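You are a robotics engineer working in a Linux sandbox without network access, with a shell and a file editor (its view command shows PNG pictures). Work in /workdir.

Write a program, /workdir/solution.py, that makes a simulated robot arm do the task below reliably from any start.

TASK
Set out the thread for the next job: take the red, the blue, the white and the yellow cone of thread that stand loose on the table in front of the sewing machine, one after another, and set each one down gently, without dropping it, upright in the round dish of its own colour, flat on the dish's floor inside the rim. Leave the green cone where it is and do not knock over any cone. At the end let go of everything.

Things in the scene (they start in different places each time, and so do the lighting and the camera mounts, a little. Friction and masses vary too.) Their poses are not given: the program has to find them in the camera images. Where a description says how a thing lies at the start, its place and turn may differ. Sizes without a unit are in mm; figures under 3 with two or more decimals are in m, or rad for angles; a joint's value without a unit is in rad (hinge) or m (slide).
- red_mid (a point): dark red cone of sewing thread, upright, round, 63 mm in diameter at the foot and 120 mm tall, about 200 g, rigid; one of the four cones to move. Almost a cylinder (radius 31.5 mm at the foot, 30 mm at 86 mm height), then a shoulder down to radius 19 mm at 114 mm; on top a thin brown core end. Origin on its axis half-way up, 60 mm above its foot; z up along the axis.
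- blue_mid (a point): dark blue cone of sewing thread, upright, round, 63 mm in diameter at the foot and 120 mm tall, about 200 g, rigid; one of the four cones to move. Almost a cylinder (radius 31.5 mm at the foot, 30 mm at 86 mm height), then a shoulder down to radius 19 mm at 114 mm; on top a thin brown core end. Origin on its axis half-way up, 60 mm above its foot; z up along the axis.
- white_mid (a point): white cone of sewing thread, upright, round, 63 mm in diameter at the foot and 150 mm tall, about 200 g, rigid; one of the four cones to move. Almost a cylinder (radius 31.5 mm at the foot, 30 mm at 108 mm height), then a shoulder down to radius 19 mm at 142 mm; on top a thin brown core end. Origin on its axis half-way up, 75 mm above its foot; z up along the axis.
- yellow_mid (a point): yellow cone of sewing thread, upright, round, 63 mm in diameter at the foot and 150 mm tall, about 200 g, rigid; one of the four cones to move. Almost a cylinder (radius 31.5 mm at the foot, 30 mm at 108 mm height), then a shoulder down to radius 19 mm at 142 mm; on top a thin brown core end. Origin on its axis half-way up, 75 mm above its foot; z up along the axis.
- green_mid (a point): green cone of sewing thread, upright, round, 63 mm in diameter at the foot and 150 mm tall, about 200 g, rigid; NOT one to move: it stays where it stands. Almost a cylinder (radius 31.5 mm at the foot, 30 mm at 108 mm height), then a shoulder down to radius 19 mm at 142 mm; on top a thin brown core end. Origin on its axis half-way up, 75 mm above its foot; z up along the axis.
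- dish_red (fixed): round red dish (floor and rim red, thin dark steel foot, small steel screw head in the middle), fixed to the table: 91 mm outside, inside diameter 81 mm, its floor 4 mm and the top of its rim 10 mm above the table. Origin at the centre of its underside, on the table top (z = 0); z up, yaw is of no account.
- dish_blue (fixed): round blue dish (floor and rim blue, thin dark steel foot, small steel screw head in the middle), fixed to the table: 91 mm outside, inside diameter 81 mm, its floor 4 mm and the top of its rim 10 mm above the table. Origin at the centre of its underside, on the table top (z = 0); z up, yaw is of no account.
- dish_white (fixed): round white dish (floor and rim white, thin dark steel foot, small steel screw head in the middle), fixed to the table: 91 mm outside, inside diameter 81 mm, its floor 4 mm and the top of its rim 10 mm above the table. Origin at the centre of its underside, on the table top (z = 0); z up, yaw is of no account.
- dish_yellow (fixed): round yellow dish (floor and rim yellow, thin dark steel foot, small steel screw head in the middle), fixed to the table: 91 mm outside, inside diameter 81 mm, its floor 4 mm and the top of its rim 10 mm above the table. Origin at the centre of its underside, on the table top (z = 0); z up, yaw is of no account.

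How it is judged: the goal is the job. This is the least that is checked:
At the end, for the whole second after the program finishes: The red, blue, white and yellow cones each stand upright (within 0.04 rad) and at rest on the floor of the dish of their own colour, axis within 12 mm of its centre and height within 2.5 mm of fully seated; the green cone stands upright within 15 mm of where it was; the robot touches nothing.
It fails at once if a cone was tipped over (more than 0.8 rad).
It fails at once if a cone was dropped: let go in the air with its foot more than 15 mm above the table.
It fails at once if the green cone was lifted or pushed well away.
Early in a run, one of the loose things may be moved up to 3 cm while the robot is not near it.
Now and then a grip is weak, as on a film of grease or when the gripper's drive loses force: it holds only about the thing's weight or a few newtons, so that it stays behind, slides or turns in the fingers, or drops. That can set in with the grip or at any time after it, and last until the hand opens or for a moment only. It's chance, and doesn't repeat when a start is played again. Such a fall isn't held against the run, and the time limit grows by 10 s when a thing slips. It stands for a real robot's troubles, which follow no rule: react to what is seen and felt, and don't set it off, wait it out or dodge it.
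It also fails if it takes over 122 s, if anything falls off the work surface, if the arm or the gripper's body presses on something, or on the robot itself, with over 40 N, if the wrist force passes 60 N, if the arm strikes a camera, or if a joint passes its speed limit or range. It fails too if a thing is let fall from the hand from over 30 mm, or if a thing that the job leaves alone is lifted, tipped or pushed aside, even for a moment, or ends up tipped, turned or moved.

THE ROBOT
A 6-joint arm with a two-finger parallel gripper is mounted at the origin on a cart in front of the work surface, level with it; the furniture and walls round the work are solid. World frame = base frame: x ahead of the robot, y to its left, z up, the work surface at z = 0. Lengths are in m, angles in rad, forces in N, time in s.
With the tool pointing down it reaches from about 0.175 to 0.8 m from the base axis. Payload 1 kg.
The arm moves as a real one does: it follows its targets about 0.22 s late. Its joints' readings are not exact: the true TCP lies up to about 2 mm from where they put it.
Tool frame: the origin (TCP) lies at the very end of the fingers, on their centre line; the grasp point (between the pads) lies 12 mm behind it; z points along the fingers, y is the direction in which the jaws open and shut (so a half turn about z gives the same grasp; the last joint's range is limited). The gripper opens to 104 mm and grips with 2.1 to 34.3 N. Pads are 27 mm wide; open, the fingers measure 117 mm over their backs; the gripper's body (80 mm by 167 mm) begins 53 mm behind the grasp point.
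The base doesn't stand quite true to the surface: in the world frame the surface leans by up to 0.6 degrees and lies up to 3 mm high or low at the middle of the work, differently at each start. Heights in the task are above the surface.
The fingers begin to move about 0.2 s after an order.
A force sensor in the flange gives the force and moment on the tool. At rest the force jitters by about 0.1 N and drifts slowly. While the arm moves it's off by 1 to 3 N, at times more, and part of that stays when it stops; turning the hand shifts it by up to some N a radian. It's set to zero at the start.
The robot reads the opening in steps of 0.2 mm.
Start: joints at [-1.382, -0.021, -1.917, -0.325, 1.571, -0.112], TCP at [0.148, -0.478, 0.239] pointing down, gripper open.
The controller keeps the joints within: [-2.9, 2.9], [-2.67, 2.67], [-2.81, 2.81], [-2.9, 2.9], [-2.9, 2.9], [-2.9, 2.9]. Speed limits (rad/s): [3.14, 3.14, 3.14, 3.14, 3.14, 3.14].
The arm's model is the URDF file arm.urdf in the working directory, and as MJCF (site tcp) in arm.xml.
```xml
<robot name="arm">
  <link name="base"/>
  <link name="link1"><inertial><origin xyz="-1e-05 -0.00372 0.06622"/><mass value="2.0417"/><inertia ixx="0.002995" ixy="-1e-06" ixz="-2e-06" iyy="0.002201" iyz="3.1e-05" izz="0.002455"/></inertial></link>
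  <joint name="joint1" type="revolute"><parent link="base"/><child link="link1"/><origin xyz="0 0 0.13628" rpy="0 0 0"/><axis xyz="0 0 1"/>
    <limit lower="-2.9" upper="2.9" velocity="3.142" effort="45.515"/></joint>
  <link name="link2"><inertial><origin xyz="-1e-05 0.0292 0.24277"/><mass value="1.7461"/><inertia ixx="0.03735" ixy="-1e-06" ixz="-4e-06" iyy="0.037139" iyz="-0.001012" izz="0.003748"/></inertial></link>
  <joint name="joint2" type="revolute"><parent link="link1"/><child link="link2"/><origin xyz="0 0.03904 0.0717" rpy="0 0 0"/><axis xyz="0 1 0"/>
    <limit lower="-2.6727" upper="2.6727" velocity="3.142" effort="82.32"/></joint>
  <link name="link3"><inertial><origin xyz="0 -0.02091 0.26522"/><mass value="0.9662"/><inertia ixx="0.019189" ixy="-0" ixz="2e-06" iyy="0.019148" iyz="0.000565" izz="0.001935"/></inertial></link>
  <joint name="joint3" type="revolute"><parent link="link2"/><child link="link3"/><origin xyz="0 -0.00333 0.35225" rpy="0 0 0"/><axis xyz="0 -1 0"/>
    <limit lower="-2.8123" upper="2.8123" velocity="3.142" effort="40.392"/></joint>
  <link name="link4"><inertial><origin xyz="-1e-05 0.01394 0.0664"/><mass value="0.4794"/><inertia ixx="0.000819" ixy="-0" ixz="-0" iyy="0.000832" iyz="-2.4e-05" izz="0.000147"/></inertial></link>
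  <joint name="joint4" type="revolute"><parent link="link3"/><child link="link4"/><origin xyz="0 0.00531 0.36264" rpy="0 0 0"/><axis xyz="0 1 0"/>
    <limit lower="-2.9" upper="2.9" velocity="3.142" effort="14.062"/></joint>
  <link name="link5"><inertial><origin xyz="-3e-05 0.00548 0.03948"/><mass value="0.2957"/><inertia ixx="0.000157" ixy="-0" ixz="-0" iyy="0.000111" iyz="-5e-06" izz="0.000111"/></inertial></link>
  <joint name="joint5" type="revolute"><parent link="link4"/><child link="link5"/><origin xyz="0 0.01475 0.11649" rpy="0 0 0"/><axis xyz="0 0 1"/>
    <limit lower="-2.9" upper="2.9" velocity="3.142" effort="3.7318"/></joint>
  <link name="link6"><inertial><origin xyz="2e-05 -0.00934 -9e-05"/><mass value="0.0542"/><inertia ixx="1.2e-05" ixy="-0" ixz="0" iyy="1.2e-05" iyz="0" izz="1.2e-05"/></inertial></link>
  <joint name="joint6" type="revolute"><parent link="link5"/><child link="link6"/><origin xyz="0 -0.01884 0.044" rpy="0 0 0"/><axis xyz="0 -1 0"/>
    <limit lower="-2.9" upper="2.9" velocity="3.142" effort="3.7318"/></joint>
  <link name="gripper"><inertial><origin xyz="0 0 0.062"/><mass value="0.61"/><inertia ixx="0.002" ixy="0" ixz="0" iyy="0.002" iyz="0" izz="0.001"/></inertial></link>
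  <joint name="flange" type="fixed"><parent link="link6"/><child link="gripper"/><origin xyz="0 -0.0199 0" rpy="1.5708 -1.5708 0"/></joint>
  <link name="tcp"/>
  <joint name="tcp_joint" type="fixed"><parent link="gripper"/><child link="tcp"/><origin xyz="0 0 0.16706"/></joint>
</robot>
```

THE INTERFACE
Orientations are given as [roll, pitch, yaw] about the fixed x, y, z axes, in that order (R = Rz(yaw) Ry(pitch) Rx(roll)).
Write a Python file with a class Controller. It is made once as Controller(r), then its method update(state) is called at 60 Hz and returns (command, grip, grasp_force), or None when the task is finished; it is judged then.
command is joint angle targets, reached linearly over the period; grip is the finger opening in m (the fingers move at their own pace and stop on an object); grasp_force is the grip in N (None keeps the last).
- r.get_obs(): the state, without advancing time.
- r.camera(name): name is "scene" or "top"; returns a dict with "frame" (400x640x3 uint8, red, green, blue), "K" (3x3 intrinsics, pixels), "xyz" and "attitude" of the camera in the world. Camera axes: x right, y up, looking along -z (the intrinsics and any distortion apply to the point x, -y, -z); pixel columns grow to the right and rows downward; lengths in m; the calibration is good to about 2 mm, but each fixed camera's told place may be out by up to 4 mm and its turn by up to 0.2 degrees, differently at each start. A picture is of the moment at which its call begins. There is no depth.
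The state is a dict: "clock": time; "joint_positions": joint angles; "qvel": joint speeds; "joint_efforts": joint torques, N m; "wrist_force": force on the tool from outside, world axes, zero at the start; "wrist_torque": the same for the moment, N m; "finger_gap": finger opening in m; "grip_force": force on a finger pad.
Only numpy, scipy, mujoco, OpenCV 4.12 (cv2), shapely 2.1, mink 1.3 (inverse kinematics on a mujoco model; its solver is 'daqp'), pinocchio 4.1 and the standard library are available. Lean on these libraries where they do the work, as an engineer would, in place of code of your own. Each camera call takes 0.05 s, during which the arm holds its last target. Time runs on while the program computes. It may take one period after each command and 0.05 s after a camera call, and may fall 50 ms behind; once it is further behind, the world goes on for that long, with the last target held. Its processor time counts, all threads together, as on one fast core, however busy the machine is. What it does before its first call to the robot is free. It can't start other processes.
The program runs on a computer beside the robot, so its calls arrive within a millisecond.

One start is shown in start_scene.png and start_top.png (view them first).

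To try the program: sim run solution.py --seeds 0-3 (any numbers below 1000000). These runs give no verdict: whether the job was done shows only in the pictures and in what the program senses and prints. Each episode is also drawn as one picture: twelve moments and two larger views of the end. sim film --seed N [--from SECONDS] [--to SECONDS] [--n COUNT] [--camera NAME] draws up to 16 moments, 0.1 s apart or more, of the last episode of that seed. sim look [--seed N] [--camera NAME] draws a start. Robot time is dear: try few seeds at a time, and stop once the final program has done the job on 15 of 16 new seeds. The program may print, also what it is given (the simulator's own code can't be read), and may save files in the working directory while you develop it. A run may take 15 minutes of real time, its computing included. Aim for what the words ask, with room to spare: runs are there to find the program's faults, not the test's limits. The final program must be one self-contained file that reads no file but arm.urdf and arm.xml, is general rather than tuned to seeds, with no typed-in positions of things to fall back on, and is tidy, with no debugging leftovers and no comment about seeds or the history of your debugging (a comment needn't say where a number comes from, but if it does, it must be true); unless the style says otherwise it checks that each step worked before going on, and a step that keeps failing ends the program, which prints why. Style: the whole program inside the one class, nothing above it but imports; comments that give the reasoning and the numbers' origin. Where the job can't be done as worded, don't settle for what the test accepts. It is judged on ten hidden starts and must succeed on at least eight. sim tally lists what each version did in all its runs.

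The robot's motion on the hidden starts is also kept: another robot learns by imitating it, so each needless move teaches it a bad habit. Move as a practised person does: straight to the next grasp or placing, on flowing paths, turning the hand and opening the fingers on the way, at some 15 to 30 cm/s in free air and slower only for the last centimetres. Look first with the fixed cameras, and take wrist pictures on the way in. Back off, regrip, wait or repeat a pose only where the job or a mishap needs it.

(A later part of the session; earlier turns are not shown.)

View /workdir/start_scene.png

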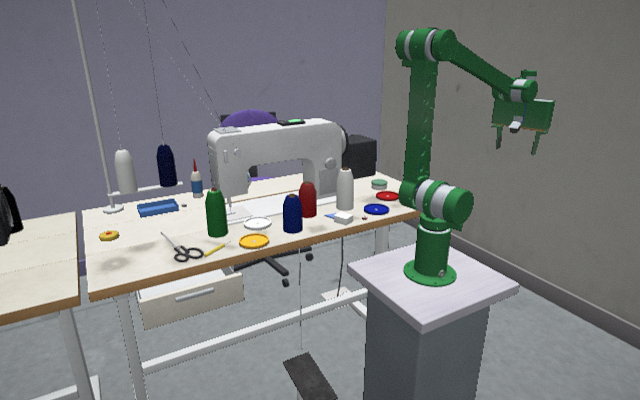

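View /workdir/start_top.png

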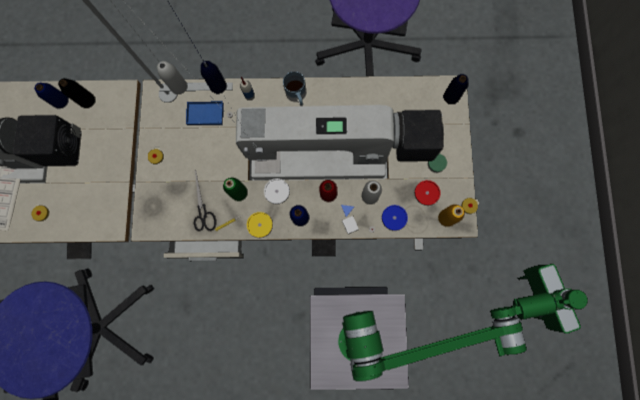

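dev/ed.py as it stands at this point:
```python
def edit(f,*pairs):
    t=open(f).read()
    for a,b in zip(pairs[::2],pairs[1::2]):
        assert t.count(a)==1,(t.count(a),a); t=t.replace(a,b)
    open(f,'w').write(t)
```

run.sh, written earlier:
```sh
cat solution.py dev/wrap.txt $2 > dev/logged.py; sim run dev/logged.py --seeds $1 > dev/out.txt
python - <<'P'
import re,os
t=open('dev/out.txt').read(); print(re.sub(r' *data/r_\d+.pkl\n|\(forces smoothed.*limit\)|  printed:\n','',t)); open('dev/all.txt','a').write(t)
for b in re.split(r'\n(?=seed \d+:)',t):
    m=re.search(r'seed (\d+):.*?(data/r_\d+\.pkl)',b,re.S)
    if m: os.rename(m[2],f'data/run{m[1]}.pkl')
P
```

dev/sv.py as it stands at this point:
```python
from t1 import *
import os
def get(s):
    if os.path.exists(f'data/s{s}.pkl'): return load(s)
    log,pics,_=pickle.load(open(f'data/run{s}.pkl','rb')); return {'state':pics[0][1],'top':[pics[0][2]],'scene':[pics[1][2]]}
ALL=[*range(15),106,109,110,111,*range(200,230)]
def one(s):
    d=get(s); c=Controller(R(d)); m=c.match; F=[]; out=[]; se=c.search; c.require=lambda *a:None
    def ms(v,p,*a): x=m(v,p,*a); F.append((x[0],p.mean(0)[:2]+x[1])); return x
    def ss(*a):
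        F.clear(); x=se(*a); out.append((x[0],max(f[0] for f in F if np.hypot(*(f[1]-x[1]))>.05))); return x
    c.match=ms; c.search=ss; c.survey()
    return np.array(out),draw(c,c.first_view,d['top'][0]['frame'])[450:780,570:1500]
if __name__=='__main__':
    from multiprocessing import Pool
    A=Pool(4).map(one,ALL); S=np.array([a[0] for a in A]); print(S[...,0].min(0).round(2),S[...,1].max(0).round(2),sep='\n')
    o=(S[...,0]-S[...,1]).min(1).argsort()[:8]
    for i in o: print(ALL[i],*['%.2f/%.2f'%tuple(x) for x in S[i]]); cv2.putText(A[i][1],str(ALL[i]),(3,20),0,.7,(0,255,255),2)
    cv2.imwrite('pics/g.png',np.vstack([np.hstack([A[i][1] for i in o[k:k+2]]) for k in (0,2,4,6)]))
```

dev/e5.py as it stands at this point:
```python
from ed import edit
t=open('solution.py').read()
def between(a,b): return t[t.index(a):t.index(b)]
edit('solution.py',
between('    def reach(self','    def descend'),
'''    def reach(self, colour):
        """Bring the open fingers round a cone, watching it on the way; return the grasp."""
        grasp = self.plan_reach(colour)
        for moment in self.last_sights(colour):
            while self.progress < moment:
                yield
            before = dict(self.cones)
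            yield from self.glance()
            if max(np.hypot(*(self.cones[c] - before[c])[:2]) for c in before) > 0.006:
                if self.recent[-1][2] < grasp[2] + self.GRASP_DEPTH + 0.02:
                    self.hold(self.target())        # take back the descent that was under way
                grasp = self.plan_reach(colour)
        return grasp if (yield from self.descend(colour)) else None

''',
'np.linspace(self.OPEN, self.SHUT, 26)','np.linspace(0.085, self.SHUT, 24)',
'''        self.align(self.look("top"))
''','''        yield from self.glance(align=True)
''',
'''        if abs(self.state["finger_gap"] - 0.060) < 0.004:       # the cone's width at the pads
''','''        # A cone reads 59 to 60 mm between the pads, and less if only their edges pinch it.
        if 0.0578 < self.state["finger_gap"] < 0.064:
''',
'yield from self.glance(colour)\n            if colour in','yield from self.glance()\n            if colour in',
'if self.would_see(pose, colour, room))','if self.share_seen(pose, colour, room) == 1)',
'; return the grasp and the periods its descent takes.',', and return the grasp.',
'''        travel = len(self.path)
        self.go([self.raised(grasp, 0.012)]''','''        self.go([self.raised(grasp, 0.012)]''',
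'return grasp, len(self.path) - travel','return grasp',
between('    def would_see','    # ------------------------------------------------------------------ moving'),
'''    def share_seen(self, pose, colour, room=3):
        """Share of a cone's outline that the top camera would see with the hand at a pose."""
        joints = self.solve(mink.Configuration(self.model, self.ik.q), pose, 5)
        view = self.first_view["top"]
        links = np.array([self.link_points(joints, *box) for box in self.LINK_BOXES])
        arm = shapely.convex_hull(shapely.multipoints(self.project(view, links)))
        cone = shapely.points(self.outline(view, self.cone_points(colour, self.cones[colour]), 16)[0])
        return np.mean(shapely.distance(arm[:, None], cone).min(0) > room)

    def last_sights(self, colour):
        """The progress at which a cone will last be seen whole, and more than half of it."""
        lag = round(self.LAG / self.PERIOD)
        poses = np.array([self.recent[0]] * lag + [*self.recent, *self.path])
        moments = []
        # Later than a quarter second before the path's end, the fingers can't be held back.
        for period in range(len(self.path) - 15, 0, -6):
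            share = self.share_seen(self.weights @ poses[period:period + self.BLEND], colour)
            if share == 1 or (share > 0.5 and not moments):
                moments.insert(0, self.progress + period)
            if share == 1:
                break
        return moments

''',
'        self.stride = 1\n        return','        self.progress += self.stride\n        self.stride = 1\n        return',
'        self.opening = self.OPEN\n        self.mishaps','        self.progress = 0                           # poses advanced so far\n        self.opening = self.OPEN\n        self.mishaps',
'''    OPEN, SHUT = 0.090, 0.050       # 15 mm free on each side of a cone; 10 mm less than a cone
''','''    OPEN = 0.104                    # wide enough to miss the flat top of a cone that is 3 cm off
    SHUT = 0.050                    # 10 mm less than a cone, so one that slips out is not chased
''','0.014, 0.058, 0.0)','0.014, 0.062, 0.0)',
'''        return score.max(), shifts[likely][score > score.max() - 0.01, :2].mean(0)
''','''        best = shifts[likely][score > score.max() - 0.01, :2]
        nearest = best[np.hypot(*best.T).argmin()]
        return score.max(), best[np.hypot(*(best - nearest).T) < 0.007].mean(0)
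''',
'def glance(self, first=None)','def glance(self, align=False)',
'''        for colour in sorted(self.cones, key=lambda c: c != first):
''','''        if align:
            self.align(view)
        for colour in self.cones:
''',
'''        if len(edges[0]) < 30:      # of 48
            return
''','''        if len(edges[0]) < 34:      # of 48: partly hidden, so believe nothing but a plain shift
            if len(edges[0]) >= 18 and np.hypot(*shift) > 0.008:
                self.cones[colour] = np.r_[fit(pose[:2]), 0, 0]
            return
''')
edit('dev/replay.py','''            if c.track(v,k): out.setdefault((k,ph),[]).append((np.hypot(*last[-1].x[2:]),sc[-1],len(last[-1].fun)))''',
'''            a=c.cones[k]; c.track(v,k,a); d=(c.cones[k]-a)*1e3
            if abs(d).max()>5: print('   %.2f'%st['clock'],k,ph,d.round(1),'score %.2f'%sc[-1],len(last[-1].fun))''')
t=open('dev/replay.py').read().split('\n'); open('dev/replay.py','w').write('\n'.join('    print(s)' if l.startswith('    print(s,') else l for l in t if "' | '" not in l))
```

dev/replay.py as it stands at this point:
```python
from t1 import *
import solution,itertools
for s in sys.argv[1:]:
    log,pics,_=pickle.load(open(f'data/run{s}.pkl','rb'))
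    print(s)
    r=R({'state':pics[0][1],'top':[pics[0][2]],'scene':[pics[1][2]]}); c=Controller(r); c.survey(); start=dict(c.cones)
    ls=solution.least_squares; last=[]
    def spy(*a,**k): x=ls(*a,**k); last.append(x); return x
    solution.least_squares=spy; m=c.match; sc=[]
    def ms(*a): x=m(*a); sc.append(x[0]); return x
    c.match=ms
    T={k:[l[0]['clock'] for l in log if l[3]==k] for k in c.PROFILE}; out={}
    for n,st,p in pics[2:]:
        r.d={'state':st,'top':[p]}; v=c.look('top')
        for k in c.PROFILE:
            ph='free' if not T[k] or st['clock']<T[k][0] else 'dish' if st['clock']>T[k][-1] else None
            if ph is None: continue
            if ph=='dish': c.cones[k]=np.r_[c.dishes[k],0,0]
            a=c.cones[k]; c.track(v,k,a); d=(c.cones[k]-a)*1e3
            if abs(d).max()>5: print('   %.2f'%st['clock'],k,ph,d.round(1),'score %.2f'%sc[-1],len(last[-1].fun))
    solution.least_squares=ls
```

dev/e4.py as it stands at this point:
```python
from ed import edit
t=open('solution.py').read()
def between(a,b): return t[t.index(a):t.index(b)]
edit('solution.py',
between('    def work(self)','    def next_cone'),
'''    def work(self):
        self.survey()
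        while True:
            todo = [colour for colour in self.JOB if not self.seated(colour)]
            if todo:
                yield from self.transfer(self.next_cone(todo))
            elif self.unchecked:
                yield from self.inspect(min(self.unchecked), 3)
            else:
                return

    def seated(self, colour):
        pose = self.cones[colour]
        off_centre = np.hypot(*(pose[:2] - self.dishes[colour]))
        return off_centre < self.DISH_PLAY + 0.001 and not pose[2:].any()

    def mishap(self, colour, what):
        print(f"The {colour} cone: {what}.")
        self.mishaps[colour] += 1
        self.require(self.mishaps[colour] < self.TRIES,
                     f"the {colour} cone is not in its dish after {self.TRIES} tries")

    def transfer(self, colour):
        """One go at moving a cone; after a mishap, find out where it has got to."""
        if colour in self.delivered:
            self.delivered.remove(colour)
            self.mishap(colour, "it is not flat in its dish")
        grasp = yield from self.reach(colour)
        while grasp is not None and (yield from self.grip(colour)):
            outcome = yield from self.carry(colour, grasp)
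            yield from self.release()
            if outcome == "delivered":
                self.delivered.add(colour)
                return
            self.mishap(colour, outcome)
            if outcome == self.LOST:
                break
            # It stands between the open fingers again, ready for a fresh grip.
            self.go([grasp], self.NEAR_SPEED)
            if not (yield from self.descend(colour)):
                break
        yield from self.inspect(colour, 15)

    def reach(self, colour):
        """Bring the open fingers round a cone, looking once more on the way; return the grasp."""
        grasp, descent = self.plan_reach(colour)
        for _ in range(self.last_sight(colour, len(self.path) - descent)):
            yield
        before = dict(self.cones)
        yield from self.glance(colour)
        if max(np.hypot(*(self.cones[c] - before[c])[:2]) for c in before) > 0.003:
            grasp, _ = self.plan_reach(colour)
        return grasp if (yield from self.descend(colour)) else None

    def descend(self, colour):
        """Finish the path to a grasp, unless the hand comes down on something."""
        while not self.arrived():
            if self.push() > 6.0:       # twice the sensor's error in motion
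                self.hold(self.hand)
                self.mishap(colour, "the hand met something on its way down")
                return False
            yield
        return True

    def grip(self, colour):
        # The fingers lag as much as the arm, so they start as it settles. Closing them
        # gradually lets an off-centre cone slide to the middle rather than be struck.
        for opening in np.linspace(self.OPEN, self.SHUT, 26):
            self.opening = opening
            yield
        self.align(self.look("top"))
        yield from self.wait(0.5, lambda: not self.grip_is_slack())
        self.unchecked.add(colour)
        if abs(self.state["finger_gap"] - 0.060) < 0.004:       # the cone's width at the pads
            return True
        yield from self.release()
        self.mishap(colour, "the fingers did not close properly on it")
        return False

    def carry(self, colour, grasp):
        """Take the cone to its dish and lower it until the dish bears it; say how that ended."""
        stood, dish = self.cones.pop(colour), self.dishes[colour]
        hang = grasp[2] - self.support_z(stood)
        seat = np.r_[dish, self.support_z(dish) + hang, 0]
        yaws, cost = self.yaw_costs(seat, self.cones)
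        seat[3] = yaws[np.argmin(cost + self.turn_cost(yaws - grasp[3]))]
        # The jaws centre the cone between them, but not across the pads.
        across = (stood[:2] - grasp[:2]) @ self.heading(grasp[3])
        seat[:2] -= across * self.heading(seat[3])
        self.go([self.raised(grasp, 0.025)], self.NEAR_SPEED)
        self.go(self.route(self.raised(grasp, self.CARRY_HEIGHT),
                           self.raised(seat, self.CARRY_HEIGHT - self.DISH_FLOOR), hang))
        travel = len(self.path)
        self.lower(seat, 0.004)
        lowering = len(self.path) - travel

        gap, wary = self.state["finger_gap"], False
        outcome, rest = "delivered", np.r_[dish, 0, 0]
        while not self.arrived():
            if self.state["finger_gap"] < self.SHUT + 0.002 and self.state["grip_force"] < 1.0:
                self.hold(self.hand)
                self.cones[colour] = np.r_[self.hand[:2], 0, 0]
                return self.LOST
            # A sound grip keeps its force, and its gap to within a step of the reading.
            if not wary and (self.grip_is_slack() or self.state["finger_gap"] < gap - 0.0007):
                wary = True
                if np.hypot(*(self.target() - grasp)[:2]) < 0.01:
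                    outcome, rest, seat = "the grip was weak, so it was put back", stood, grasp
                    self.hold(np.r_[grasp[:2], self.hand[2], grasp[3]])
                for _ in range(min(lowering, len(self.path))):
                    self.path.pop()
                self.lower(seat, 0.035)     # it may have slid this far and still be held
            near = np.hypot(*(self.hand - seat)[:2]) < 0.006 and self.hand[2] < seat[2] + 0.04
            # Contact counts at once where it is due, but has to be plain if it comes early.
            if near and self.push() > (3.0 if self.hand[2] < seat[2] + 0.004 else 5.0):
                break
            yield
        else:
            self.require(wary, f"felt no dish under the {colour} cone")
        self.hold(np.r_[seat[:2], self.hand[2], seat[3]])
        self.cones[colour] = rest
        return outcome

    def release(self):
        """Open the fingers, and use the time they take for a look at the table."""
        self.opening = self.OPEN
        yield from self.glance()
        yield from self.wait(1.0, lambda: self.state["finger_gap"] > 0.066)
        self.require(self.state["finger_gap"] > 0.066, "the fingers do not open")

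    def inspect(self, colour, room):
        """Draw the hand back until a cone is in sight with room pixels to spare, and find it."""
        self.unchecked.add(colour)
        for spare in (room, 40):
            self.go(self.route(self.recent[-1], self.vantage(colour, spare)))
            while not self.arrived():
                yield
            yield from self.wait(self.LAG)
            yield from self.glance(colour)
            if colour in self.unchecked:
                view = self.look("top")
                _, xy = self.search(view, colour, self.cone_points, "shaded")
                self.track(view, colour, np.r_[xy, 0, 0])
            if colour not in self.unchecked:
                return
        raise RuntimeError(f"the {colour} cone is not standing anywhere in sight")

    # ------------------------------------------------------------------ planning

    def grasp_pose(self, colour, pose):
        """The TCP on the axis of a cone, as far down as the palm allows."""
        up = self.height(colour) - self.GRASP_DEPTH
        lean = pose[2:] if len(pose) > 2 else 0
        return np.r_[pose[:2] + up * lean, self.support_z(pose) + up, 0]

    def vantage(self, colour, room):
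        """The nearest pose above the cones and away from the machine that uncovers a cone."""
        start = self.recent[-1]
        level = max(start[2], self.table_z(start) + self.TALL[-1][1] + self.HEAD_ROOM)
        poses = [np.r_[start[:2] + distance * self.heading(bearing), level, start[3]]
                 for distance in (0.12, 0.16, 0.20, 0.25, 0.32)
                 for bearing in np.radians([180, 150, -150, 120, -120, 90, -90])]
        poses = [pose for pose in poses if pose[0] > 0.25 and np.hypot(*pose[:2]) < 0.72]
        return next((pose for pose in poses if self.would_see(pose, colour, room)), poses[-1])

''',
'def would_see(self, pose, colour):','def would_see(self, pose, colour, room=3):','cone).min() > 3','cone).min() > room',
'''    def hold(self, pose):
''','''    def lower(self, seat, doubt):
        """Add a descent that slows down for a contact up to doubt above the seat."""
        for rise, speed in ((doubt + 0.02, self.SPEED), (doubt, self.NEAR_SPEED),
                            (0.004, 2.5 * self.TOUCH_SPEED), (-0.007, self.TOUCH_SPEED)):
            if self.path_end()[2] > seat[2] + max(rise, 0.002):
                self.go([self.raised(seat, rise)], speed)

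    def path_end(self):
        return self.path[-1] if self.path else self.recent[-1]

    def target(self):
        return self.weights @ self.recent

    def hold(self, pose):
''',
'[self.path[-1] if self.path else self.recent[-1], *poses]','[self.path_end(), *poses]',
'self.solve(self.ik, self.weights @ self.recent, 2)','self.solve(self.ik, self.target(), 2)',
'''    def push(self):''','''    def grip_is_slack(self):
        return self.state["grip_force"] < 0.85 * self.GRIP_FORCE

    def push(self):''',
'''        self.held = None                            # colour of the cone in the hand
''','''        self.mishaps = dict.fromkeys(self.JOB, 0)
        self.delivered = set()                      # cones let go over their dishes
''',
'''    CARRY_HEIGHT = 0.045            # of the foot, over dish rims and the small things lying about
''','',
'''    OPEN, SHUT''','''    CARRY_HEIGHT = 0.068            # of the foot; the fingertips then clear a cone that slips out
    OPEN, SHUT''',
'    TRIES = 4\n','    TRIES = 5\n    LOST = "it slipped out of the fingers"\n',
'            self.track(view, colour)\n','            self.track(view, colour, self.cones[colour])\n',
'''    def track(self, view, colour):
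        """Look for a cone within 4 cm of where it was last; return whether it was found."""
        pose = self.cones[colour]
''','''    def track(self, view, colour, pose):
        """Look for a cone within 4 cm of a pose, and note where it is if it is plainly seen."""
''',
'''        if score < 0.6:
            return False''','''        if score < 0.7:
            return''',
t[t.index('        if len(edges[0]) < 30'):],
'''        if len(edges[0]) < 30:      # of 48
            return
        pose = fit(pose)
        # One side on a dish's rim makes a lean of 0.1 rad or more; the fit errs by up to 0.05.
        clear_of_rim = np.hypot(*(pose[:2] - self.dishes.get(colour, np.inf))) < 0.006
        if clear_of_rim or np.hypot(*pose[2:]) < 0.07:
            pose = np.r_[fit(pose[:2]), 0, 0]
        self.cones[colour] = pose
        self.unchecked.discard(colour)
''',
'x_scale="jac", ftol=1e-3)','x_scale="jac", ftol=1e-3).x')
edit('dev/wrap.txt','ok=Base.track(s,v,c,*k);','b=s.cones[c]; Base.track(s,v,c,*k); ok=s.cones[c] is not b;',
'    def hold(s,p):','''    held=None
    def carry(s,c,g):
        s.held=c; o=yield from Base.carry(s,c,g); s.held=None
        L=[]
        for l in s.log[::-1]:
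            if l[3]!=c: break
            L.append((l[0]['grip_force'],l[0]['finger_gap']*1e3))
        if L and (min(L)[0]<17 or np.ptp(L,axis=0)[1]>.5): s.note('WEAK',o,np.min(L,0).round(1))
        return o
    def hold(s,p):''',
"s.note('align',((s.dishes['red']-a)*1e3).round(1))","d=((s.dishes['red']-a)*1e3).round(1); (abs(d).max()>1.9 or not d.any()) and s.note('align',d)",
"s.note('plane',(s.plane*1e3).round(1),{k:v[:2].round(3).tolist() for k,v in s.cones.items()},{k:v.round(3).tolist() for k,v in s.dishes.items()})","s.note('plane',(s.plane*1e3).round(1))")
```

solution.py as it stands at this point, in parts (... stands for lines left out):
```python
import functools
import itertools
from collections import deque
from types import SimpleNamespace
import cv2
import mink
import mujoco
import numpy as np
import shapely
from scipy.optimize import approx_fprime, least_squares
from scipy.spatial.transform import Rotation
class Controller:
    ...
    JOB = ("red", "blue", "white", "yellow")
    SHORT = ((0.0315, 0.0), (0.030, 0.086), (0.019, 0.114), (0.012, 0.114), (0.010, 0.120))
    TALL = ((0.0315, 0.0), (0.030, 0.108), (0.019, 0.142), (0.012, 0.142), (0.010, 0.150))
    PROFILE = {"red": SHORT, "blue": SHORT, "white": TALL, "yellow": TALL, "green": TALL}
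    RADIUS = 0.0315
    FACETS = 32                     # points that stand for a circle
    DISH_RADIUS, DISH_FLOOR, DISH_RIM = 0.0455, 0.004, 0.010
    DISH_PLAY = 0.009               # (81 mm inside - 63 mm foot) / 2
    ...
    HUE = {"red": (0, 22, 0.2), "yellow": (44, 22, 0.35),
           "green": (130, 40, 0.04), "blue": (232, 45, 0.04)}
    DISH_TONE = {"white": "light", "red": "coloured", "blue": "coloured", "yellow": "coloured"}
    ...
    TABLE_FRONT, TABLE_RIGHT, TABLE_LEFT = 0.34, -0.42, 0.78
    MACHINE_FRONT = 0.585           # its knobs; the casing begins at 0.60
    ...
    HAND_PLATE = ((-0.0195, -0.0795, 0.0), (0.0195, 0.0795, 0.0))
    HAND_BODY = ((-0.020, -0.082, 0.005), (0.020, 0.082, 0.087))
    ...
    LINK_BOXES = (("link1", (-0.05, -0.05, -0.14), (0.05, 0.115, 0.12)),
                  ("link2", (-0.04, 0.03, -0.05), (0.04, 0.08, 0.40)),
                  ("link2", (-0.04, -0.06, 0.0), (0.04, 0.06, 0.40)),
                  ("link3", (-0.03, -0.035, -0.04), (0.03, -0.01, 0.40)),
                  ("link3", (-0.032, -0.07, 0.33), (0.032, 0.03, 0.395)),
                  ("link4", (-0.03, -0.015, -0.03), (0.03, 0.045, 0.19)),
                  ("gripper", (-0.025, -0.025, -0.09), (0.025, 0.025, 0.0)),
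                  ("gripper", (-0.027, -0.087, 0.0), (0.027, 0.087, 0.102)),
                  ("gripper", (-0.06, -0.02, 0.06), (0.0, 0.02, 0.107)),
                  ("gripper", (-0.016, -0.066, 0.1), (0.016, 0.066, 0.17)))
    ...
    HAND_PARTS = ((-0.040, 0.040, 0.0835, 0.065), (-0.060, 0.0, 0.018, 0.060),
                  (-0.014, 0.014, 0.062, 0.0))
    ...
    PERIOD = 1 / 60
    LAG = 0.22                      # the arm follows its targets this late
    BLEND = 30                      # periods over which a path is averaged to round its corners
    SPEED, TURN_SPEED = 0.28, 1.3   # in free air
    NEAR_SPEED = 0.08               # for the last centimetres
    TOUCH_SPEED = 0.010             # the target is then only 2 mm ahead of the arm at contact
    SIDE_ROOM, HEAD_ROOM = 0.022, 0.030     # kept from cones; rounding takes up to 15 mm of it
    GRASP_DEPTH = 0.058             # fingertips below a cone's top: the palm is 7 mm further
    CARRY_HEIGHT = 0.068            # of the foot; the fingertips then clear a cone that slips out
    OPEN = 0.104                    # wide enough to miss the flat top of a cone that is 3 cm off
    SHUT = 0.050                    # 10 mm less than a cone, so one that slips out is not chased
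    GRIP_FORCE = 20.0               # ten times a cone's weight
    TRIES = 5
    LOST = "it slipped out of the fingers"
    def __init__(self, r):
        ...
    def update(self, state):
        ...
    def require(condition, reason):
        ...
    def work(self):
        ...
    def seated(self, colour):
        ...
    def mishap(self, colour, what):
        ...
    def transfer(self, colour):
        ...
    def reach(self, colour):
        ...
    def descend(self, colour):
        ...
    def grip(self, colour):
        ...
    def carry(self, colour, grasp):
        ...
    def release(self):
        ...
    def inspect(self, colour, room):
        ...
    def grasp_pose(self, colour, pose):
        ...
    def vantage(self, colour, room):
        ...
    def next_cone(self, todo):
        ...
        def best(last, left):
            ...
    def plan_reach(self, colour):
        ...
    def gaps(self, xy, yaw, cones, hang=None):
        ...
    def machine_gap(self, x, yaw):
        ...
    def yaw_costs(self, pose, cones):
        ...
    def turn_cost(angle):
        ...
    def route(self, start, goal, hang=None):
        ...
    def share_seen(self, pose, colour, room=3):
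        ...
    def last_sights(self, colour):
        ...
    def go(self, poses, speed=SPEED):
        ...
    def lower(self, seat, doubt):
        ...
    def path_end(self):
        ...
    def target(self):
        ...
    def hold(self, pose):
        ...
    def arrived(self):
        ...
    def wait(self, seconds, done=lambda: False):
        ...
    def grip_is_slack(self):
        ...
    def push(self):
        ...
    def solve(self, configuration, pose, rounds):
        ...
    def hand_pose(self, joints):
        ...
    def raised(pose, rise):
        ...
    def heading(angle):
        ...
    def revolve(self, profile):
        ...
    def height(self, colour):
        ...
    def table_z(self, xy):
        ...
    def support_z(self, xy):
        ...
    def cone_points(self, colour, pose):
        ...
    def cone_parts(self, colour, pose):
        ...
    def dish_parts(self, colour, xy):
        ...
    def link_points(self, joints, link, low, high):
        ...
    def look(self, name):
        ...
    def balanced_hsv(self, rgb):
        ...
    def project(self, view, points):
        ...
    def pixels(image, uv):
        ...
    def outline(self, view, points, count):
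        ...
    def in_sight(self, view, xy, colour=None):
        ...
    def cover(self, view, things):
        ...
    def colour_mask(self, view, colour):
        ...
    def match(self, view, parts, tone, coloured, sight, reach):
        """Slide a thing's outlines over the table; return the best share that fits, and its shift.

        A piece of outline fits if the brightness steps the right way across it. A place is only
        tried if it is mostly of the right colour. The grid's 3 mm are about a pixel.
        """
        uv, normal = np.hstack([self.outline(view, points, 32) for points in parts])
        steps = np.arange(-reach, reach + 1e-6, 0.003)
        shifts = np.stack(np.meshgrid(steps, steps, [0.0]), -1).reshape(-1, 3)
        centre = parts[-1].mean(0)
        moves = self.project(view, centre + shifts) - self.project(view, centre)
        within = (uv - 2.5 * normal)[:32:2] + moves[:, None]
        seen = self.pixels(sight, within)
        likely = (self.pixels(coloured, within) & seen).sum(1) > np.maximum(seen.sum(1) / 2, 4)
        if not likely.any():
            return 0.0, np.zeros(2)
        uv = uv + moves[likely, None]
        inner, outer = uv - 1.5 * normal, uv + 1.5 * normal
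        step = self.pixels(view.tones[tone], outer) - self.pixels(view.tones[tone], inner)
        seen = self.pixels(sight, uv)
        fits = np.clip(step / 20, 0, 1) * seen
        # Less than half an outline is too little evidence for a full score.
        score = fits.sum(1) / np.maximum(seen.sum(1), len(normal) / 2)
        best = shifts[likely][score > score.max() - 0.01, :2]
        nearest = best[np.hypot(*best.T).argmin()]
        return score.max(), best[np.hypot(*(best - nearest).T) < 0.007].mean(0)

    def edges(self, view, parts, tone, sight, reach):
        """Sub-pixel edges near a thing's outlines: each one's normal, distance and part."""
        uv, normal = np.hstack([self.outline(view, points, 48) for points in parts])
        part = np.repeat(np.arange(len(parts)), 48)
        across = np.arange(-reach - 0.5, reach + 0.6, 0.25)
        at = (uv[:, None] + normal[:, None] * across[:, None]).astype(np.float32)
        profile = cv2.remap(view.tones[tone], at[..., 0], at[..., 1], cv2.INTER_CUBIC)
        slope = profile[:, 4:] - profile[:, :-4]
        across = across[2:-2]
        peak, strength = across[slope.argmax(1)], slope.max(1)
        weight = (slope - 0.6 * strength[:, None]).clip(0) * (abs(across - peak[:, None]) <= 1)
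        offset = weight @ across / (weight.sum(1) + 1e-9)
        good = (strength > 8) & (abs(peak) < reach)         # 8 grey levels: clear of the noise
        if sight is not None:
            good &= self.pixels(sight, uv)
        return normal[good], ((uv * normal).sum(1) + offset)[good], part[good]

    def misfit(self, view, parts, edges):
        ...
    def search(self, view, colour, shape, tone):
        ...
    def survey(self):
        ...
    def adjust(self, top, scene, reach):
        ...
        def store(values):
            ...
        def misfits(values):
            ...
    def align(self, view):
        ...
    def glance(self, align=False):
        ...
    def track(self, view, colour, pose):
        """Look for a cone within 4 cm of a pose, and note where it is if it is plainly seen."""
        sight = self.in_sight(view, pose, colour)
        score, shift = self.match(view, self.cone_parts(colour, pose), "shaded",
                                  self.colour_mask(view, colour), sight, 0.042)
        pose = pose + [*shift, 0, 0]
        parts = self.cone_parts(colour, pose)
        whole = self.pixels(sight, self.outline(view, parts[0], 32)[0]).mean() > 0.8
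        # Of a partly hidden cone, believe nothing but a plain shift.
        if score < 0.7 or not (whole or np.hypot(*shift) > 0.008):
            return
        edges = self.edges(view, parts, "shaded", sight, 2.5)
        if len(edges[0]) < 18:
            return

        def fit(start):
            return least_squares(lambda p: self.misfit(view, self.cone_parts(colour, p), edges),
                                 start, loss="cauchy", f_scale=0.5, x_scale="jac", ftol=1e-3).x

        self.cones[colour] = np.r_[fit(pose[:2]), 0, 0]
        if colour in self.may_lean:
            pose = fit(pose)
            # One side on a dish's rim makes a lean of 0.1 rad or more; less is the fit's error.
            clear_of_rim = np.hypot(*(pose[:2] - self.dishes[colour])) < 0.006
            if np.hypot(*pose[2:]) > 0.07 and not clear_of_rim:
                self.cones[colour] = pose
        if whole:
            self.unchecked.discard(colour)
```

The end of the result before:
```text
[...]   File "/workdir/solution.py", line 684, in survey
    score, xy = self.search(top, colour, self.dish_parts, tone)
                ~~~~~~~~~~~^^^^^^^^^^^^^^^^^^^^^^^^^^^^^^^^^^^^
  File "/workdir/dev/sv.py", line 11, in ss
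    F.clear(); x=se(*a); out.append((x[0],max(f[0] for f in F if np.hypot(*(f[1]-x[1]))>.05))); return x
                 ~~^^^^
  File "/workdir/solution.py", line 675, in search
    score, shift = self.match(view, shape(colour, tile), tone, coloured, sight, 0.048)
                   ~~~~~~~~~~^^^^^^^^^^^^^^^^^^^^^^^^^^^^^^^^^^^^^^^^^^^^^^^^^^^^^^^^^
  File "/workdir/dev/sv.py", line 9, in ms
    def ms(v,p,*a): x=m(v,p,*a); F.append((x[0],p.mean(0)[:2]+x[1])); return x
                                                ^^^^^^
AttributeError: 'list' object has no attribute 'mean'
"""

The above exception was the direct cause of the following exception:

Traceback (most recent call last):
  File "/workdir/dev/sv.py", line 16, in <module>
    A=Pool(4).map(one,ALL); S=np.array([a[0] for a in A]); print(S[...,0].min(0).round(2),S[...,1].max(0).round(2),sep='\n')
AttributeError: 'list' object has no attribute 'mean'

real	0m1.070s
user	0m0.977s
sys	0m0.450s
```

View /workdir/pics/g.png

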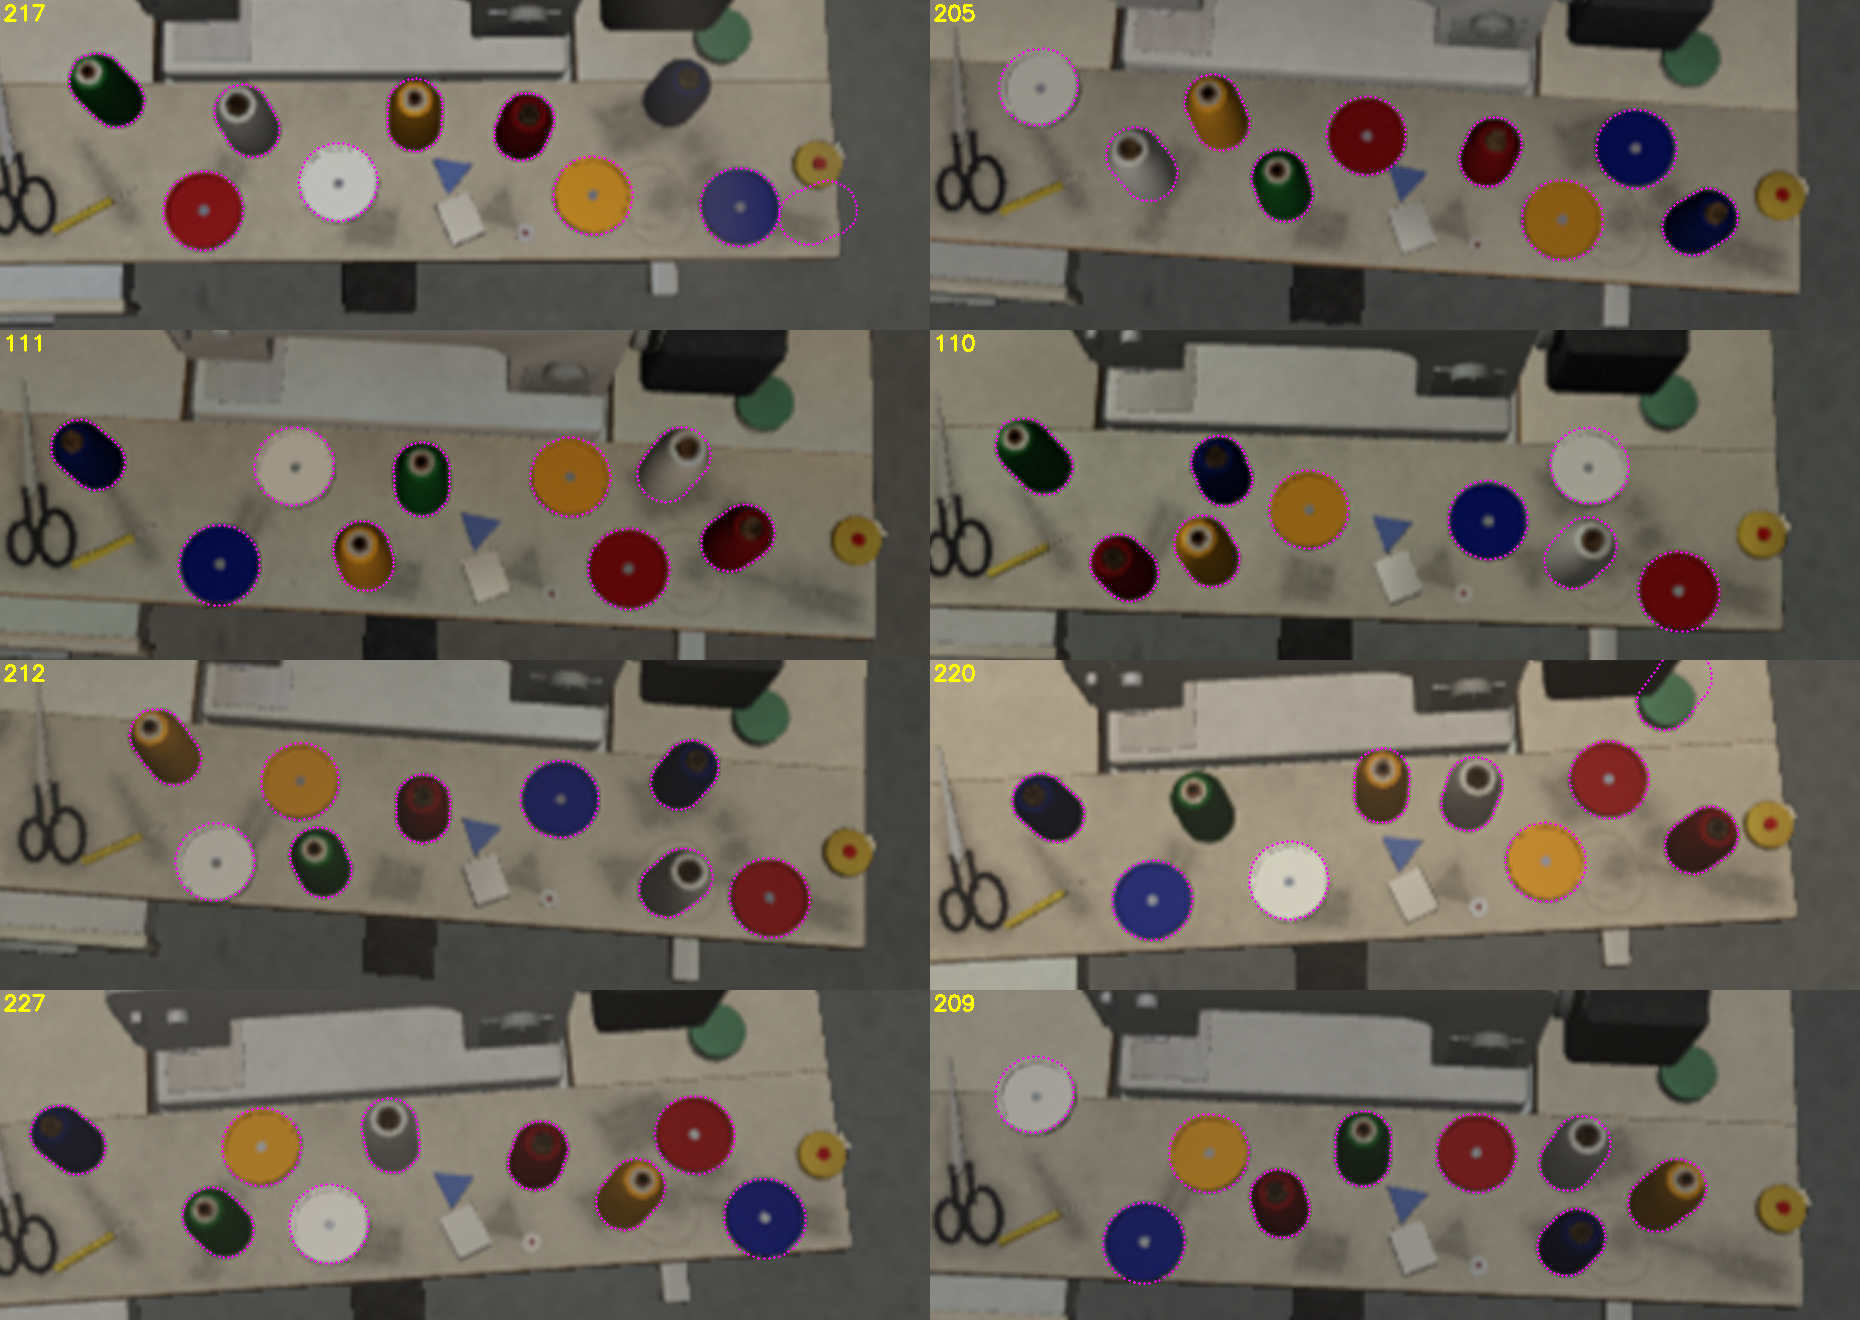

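```bash
cd /workdir; python - <<'E'
import sys; sys.path.insert(0,'dev')
from ed import edit
edit('dev/sv.py','p.mean(0)','p[0].mean(0)','    return np.array(out),','''    v=c.first_view; K=list(c.cones); cones=c.cones; c.cones={}; M=[c.colour_mask(v,k) for k in K]; c.cones=cones; G=[]
    for k in K:
        uv,n=c.outline(v,c.cone_points(k,cones[k]),32); G.append([c.pixels(x,uv-2.5*n).mean() for x in M]+[np.median(c.pixels(v.hsv[...,1],uv-2.5*n))])
    return np.array(out),''','570:1500]\n','570:1500],G\n','    o=(S','    G=np.array([a[2] for a in A]); print(G.min(0).round(2),G.max(0).round(2),sep="\\n")\n    o=(S')
E
time OMP_NUM_THREADS=1 python dev/sv.py
```

View /workdir/pics/g.png

```text
[0.82 0.99 0.97 0.96 0.98 0.88 0.95 1.   0.78]
[0.77 0.8  0.77 0.8  0.   0.5  0.54 0.42 0.68]
[[1.   0.   0.   0.   0.   0.48]
 [0.   0.91 0.   0.   0.   0.53]
 [0.   0.   0.84 0.   0.03 0.22]
 [0.   0.   0.   0.62 0.   0.09]
 [0.   0.   0.   0.   0.97 0.01]]
[[1.   0.   0.   0.   0.06 0.93]
 [0.   1.   0.   0.   0.09 0.89]
 [0.   0.06 1.   0.   0.97 0.8 ]
 [0.03 0.   0.   1.   1.   0.92]
 [0.   0.03 0.   0.06 1.   0.23]]
110 0.91/0.62 1.00/0.59 1.00/0.64 1.00/0.59 1.00/0.00 0.98/0.00 1.00/0.50 1.00/0.38 0.78/0.63
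111 1.00/0.70 1.00/0.69 1.00/0.77 1.00/0.60 1.00/0.00 1.00/0.00 1.00/0.50 1.00/0.38 0.78/0.61
205 0.87/0.69 1.00/0.57 1.00/0.67 1.00/0.77 1.00/0.00 1.00/0.00 1.00/0.44 1.00/0.31 0.80/0.60
209 0.82/0.62 1.00/0.56 1.00/0.62 1.00/0.72 1.00/0.00 1.00/0.00 1.00/0.50 1.00/0.28 0.93/0.64
0 1.00/0.67 1.00/0.80 1.00/0.72 1.00/0.61 1.00/0.00 1.00/0.00 1.00/0.48 1.00/0.39 1.00/0.66
9 1.00/0.67 1.00/0.76 1.00/0.57 1.00/0.80 1.00/0.00 0.93/0.35 1.00/0.50 1.00/0.31 0.94/0.63
211 0.98/0.77 1.00/0.60 1.00/0.42 1.00/0.62 1.00/0.00 0.94/0.36 0.98/0.51 1.00/0.37 0.89/0.68
106 1.00/0.63 1.00/0.64 1.00/0.62 1.00/0.79 1.00/0.00 1.00/0.00 1.00/0.52 1.00/0.00 0.94/0.63

real	0m13.395s
user	0m45.022s
sys	0m1.830s
```

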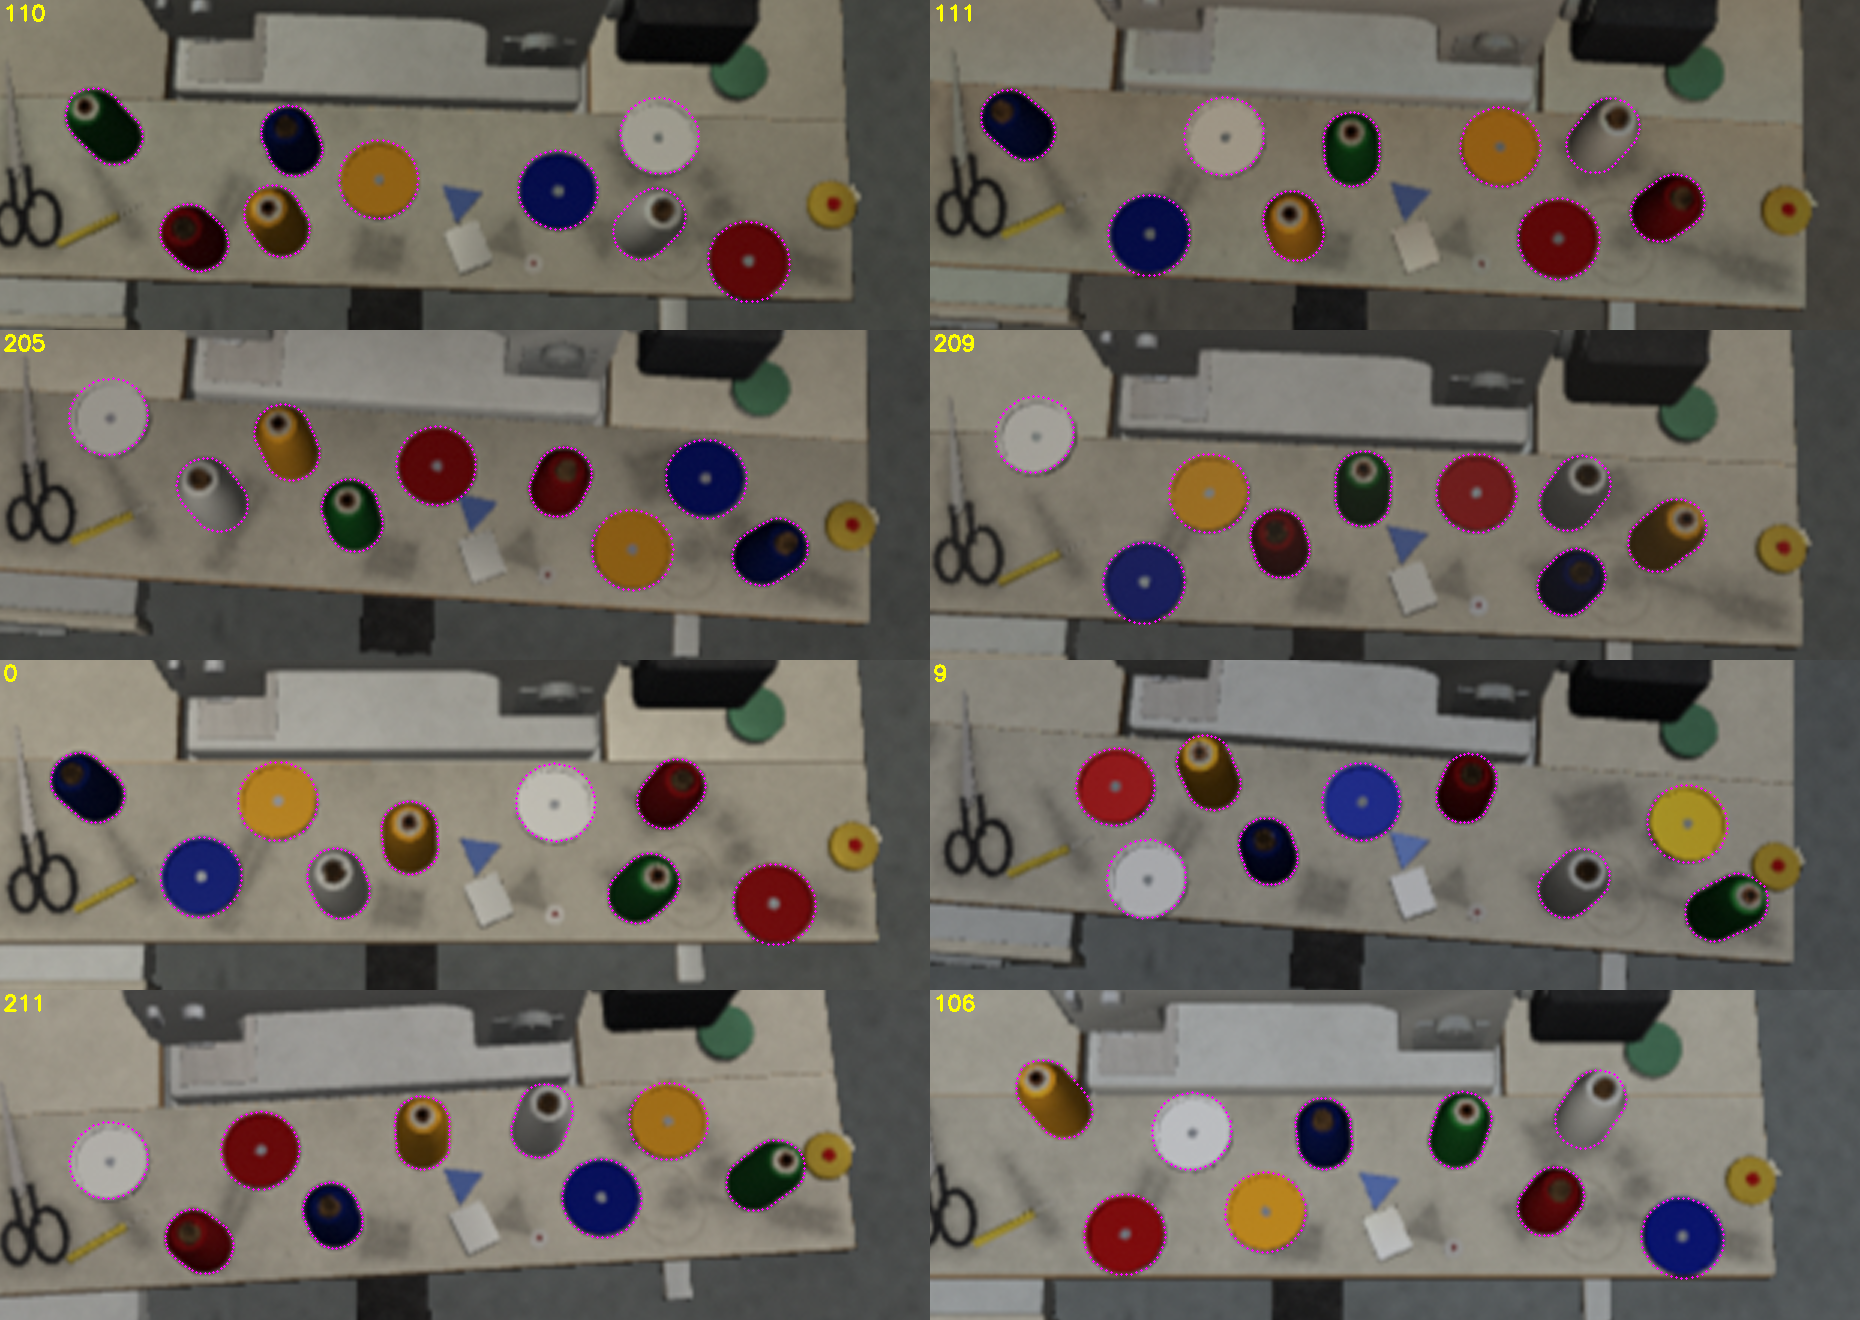

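```bash
cd /workdir; python - <<'E'
import sys; sys.path.insert(0,'dev')
from ed import edit
edit('solution.py','np.maximum(seen.sum(1) / 2, 4)','np.maximum(0.4 * seen.sum(1), 4)','if it is mostly of the right colour','if much of it has the right colour',
'''        fits = np.clip(step / 20, 0, 1) * seen
''','''        # Grey levels that count in full: for an outline, and for a core end against its cone.
        full = np.repeat([20, 60][:len(parts)], 32)
        fits = np.clip(step / full, 0, 1) * seen
''')
edit('dev/replay.py',"    solution.least_squares=ls","    solution.least_squares=ls\n    if s=='13':\n        c.cones=start\n        for k in('red','blue'): c.cones[k]=np.r_[c.dishes[k],0,0]\n        n,st,p=[p for p in pics if p[1]['clock']>23.1][0]; r.d={'state':st,'top':[p]}; print('toppled',c.search(c.look('top'),'white',c.cone_parts,'shaded'))")
E
export OMP_NUM_THREADS=1; python dev/sv.py | sed '3,12d'; python dev/replay.py $(seq 0 13) 109; awk 'length>100' solution.py
```

```text
[0.82 0.99 0.97 0.96 0.98 0.88 0.95 1.   0.76]
[0.77 0.82 0.77 0.8  0.   0.62 0.58 0.54 0.61]
205 0.87/0.69 1.00/0.57 1.00/0.68 1.00/0.77 1.00/0.00 1.00/0.47 1.00/0.51 1.00/0.41 0.76/0.53
0 1.00/0.67 1.00/0.82 1.00/0.72 1.00/0.61 1.00/0.00 1.00/0.49 1.00/0.52 1.00/0.39 1.00/0.57
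209 0.82/0.62 1.00/0.56 1.00/0.62 1.00/0.72 1.00/0.00 1.00/0.47 1.00/0.51 1.00/0.31 0.92/0.55
9 1.00/0.67 1.00/0.76 1.00/0.57 1.00/0.80 1.00/0.00 0.93/0.44 1.00/0.50 1.00/0.41 0.93/0.57
110 0.91/0.62 1.00/0.62 1.00/0.69 1.00/0.59 1.00/0.00 0.98/0.43 1.00/0.50 1.00/0.38 0.76/0.55
211 0.98/0.77 1.00/0.63 1.00/0.51 1.00/0.62 1.00/0.00 0.94/0.45 0.98/0.55 1.00/0.39 0.87/0.60
106 1.00/0.63 1.00/0.64 1.00/0.63 1.00/0.79 1.00/0.00 1.00/0.43 1.00/0.53 1.00/0.35 0.93/0.58
215 1.00/0.66 1.00/0.65 0.98/0.76 1.00/0.75 0.98/0.00 0.89/0.50 1.00/0.51 1.00/0.40 0.92/0.55
0
   4.04 blue free [ 9.7 13.2  0.   0. ] score 1.00 48
1
2
   2.03 white free [ 9.5 27.2  0.   0. ] score 0.93 92
3
4
   7.17 red free [-8.7 16.2  0.   0. ] score 1.00 48
5
6
   4.76 red free [-17.6  -9.2   0.    0. ] score 1.00 48
   28.01 red dish [-14.1  -6.9   0.    0. ] score 0.90 23
7
   4.35 yellow free [23.3  8.2  0.   0. ] score 0.98 47
8
   2.57 red free [16.8  4.5  0.   0. ] score 1.00 48
9
   2.17 blue free [-13.   20.1   0.    0. ] score 1.00 48
10
   4.79 yellow free [-14.   10.2   0.    0. ] score 1.00 48
11
   3.07 red free [  5.9 -20.    0.    0. ] score 0.82 20
12
   3.30 blue free [20.   8.8  0.   0. ] score 1.00 48
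13
   3.90 yellow free [ 14.7 -20.4   0.    0. ] score 0.97 47
toppled (np.float64(0.5522569517294567), array([0.403, 0.492]))
109
   9.09 white free [28.1  7.3  0.   0. ] score 0.97 96
   10.32 red dish [-11.5 -10.9   0.    0. ] score 0.89 21
```

```bash
cd /workdir; python - <<'E'
import sys; sys.path.insert(0,'dev')
from ed import edit
t=open('solution.py').read()
def between(a,b): return t[t.index(a):t.index(b)]
edit('solution.py',between('        inner, outer = uv','        # Less than half'),
'''        inner, outer = (self.pixels(view.tones[tone], uv + side * normal) for side in (-1.5, 1.5))
        seen = self.pixels(sight, uv)
        # The step in grey levels that counts in full: less against a dark dish, more for a core.
        full = np.clip(abs(outer) / 4, 6, 20)
        full[:, 32:] *= 3
        fits = np.clip((outer - inner) / full, 0, 1) * seen
''',
'(strength > 8) & (abs(peak) < reach)         # 8','(strength > 6) & (abs(peak) < reach)         # 6',
between('        # Of a partly hidden','        edges = self.edges(view, parts, "shaded"'),
'''        # Of a partly hidden cone believe only a plain shift, and in a dish not even that:
        # there the dish's edge can pass for the cone's.
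        shifted = np.hypot(*shift) > 0.008 and colour not in self.delivered
        if score < 0.67 or not (whole or shifted):
            return
''')
edit('dev/wrap.txt',"else 'MOVED',d.round(1))","else 'MOVED',d.round(1),'score %.2f'%s.sc)","    held=None\n","    held=None\n    def match(s,*a):\n        x=Base.match(s,*a); s.sc=x[0]; return x\n")
E
OMP_NUM_THREADS=1 python dev/sv.py | head -2; for s in 110-111 205 217; do bash dev/run.sh $s | grep -v -e drawn -e ' run$'; done
```

```text
[0.82 1.   0.99 0.96 1.   0.88 0.95 1.   0.76]
[0.78 0.82 0.77 0.8  0.   0.62 0.63 0.54 0.63]
seed 110: ran (28.58 s, 0.98 s of it while the program computed)
  peaks : {'wrist_N': 4.3, 'joint_speed': 0.31}
    All four cones stand in their dishes.
    0.00 plane [-2.2  0.3  4.1]
    6.32 hold white dz 1.3 yaw -0.09
    8.45 track white CHECK [ 1.6 -0.9  0.   0. ] score 0.97
    12.72 hold blue dz 3.9 yaw -0.26
    14.57 track blue CHECK [1.5 0.6 0.  0. ] score 1.00
    18.28 hold yellow dz 0.9 yaw -0.61
    19.92 track yellow CHECK [2.7 1.4 0.  0. ] score 1.00
    25.43 hold red dz 1.3 yaw -0.52
    27.27 track red CHECK [ 2.6 -1.7  0.   0. ] score 1.00
seed 111: ran (27.62 s, 0.91 s of it while the program computed)
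  peaks : {'wrist_N': 5.19, 'joint_speed': 0.3}
    All four cones stand in their dishes.
    0.00 plane [-0.5 -0.7 -2.7]
    3.77 track yellow MOVED [25.9 -7.3  0.   0. ] score 1.00
    6.10 hold red dz -0.0 yaw 0.26
    12.61 hold white dz -0.3 yaw 0.26
    12.72 track red CHECK [ 1.3 -2.2  0.   0. ] score 1.00
    15.64 track white CHECK [2.9 1.6 0.  0. ] score 0.96
    18.16 hold blue dz 0.4 yaw 0.26
    21.11 track blue CHECK [-0.8  1.7  0.   0. ] score 1.00
    24.39 hold yellow dz 0.5 yaw -0.35
    26.21 track yellow CHECK [ 1.9 -1.2  0.   0. ] score 0.97

seed 205: ran (26.76 s, 0.62 s of it while the program computed)
  peaks : {'wrist_N': 5.51, 'joint_speed': 0.36}
    All four cones stand in their dishes.
    0.00 plane [-1.4  0.6  5.1]
    3.48 track yellow MOVED [-10.2  24.2   0.    0. ] score 1.00
    5.79 hold blue dz 0.1 yaw -0.52
    8.61 track blue CHECK [ 1.  -0.4  0.   0. ] score 1.00
    11.01 hold red dz -0.2 yaw -0.35
    12.79 track red CHECK [0.8 1.7 0.  0. ] score 1.00
    17.21 hold white dz 0.0 yaw -0.17
    20.11 track white CHECK [1.8 0.7 0.  0. ] score 0.91
    23.61 hold yellow dz 1.6 yaw 0.35
    25.44 track yellow CHECK [ 0.9 -2.5  0.   0. ] score 0.95

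seed 217: ran (27.41 s, 0.59 s of it while the program computed)
  peaks : {'wrist_N': 5.91, 'joint_speed': 0.31}
    All four cones stand in their dishes.
    0.00 plane [-1.6  3.8 -4.6]
    2.67 track red MOVED [  4.6 -28.9   0.    0. ] score 1.00
    8.28 hold red dz 0.4 yaw -0.52
    10.89 track red CHECK [0.2 3.6 0.  0. ] score 1.00
    13.14 hold white dz 0.8 yaw -0.52
    15.74 track white CHECK [2.2 1.6 0.  0. ] score 1.00
    19.21 hold yellow dz 4.3 yaw -0.35
    19.21 WEAK delivered [16.  59.1]
    24.26 hold blue dz 1.3 yaw -0.09
    24.38 track yellow CHECK [ 1.1 -0.8  0.   0. ] score 1.00
    26.09 track blue CHECK [ 0.4 -2.8  0.   0. ] score 1.00
```

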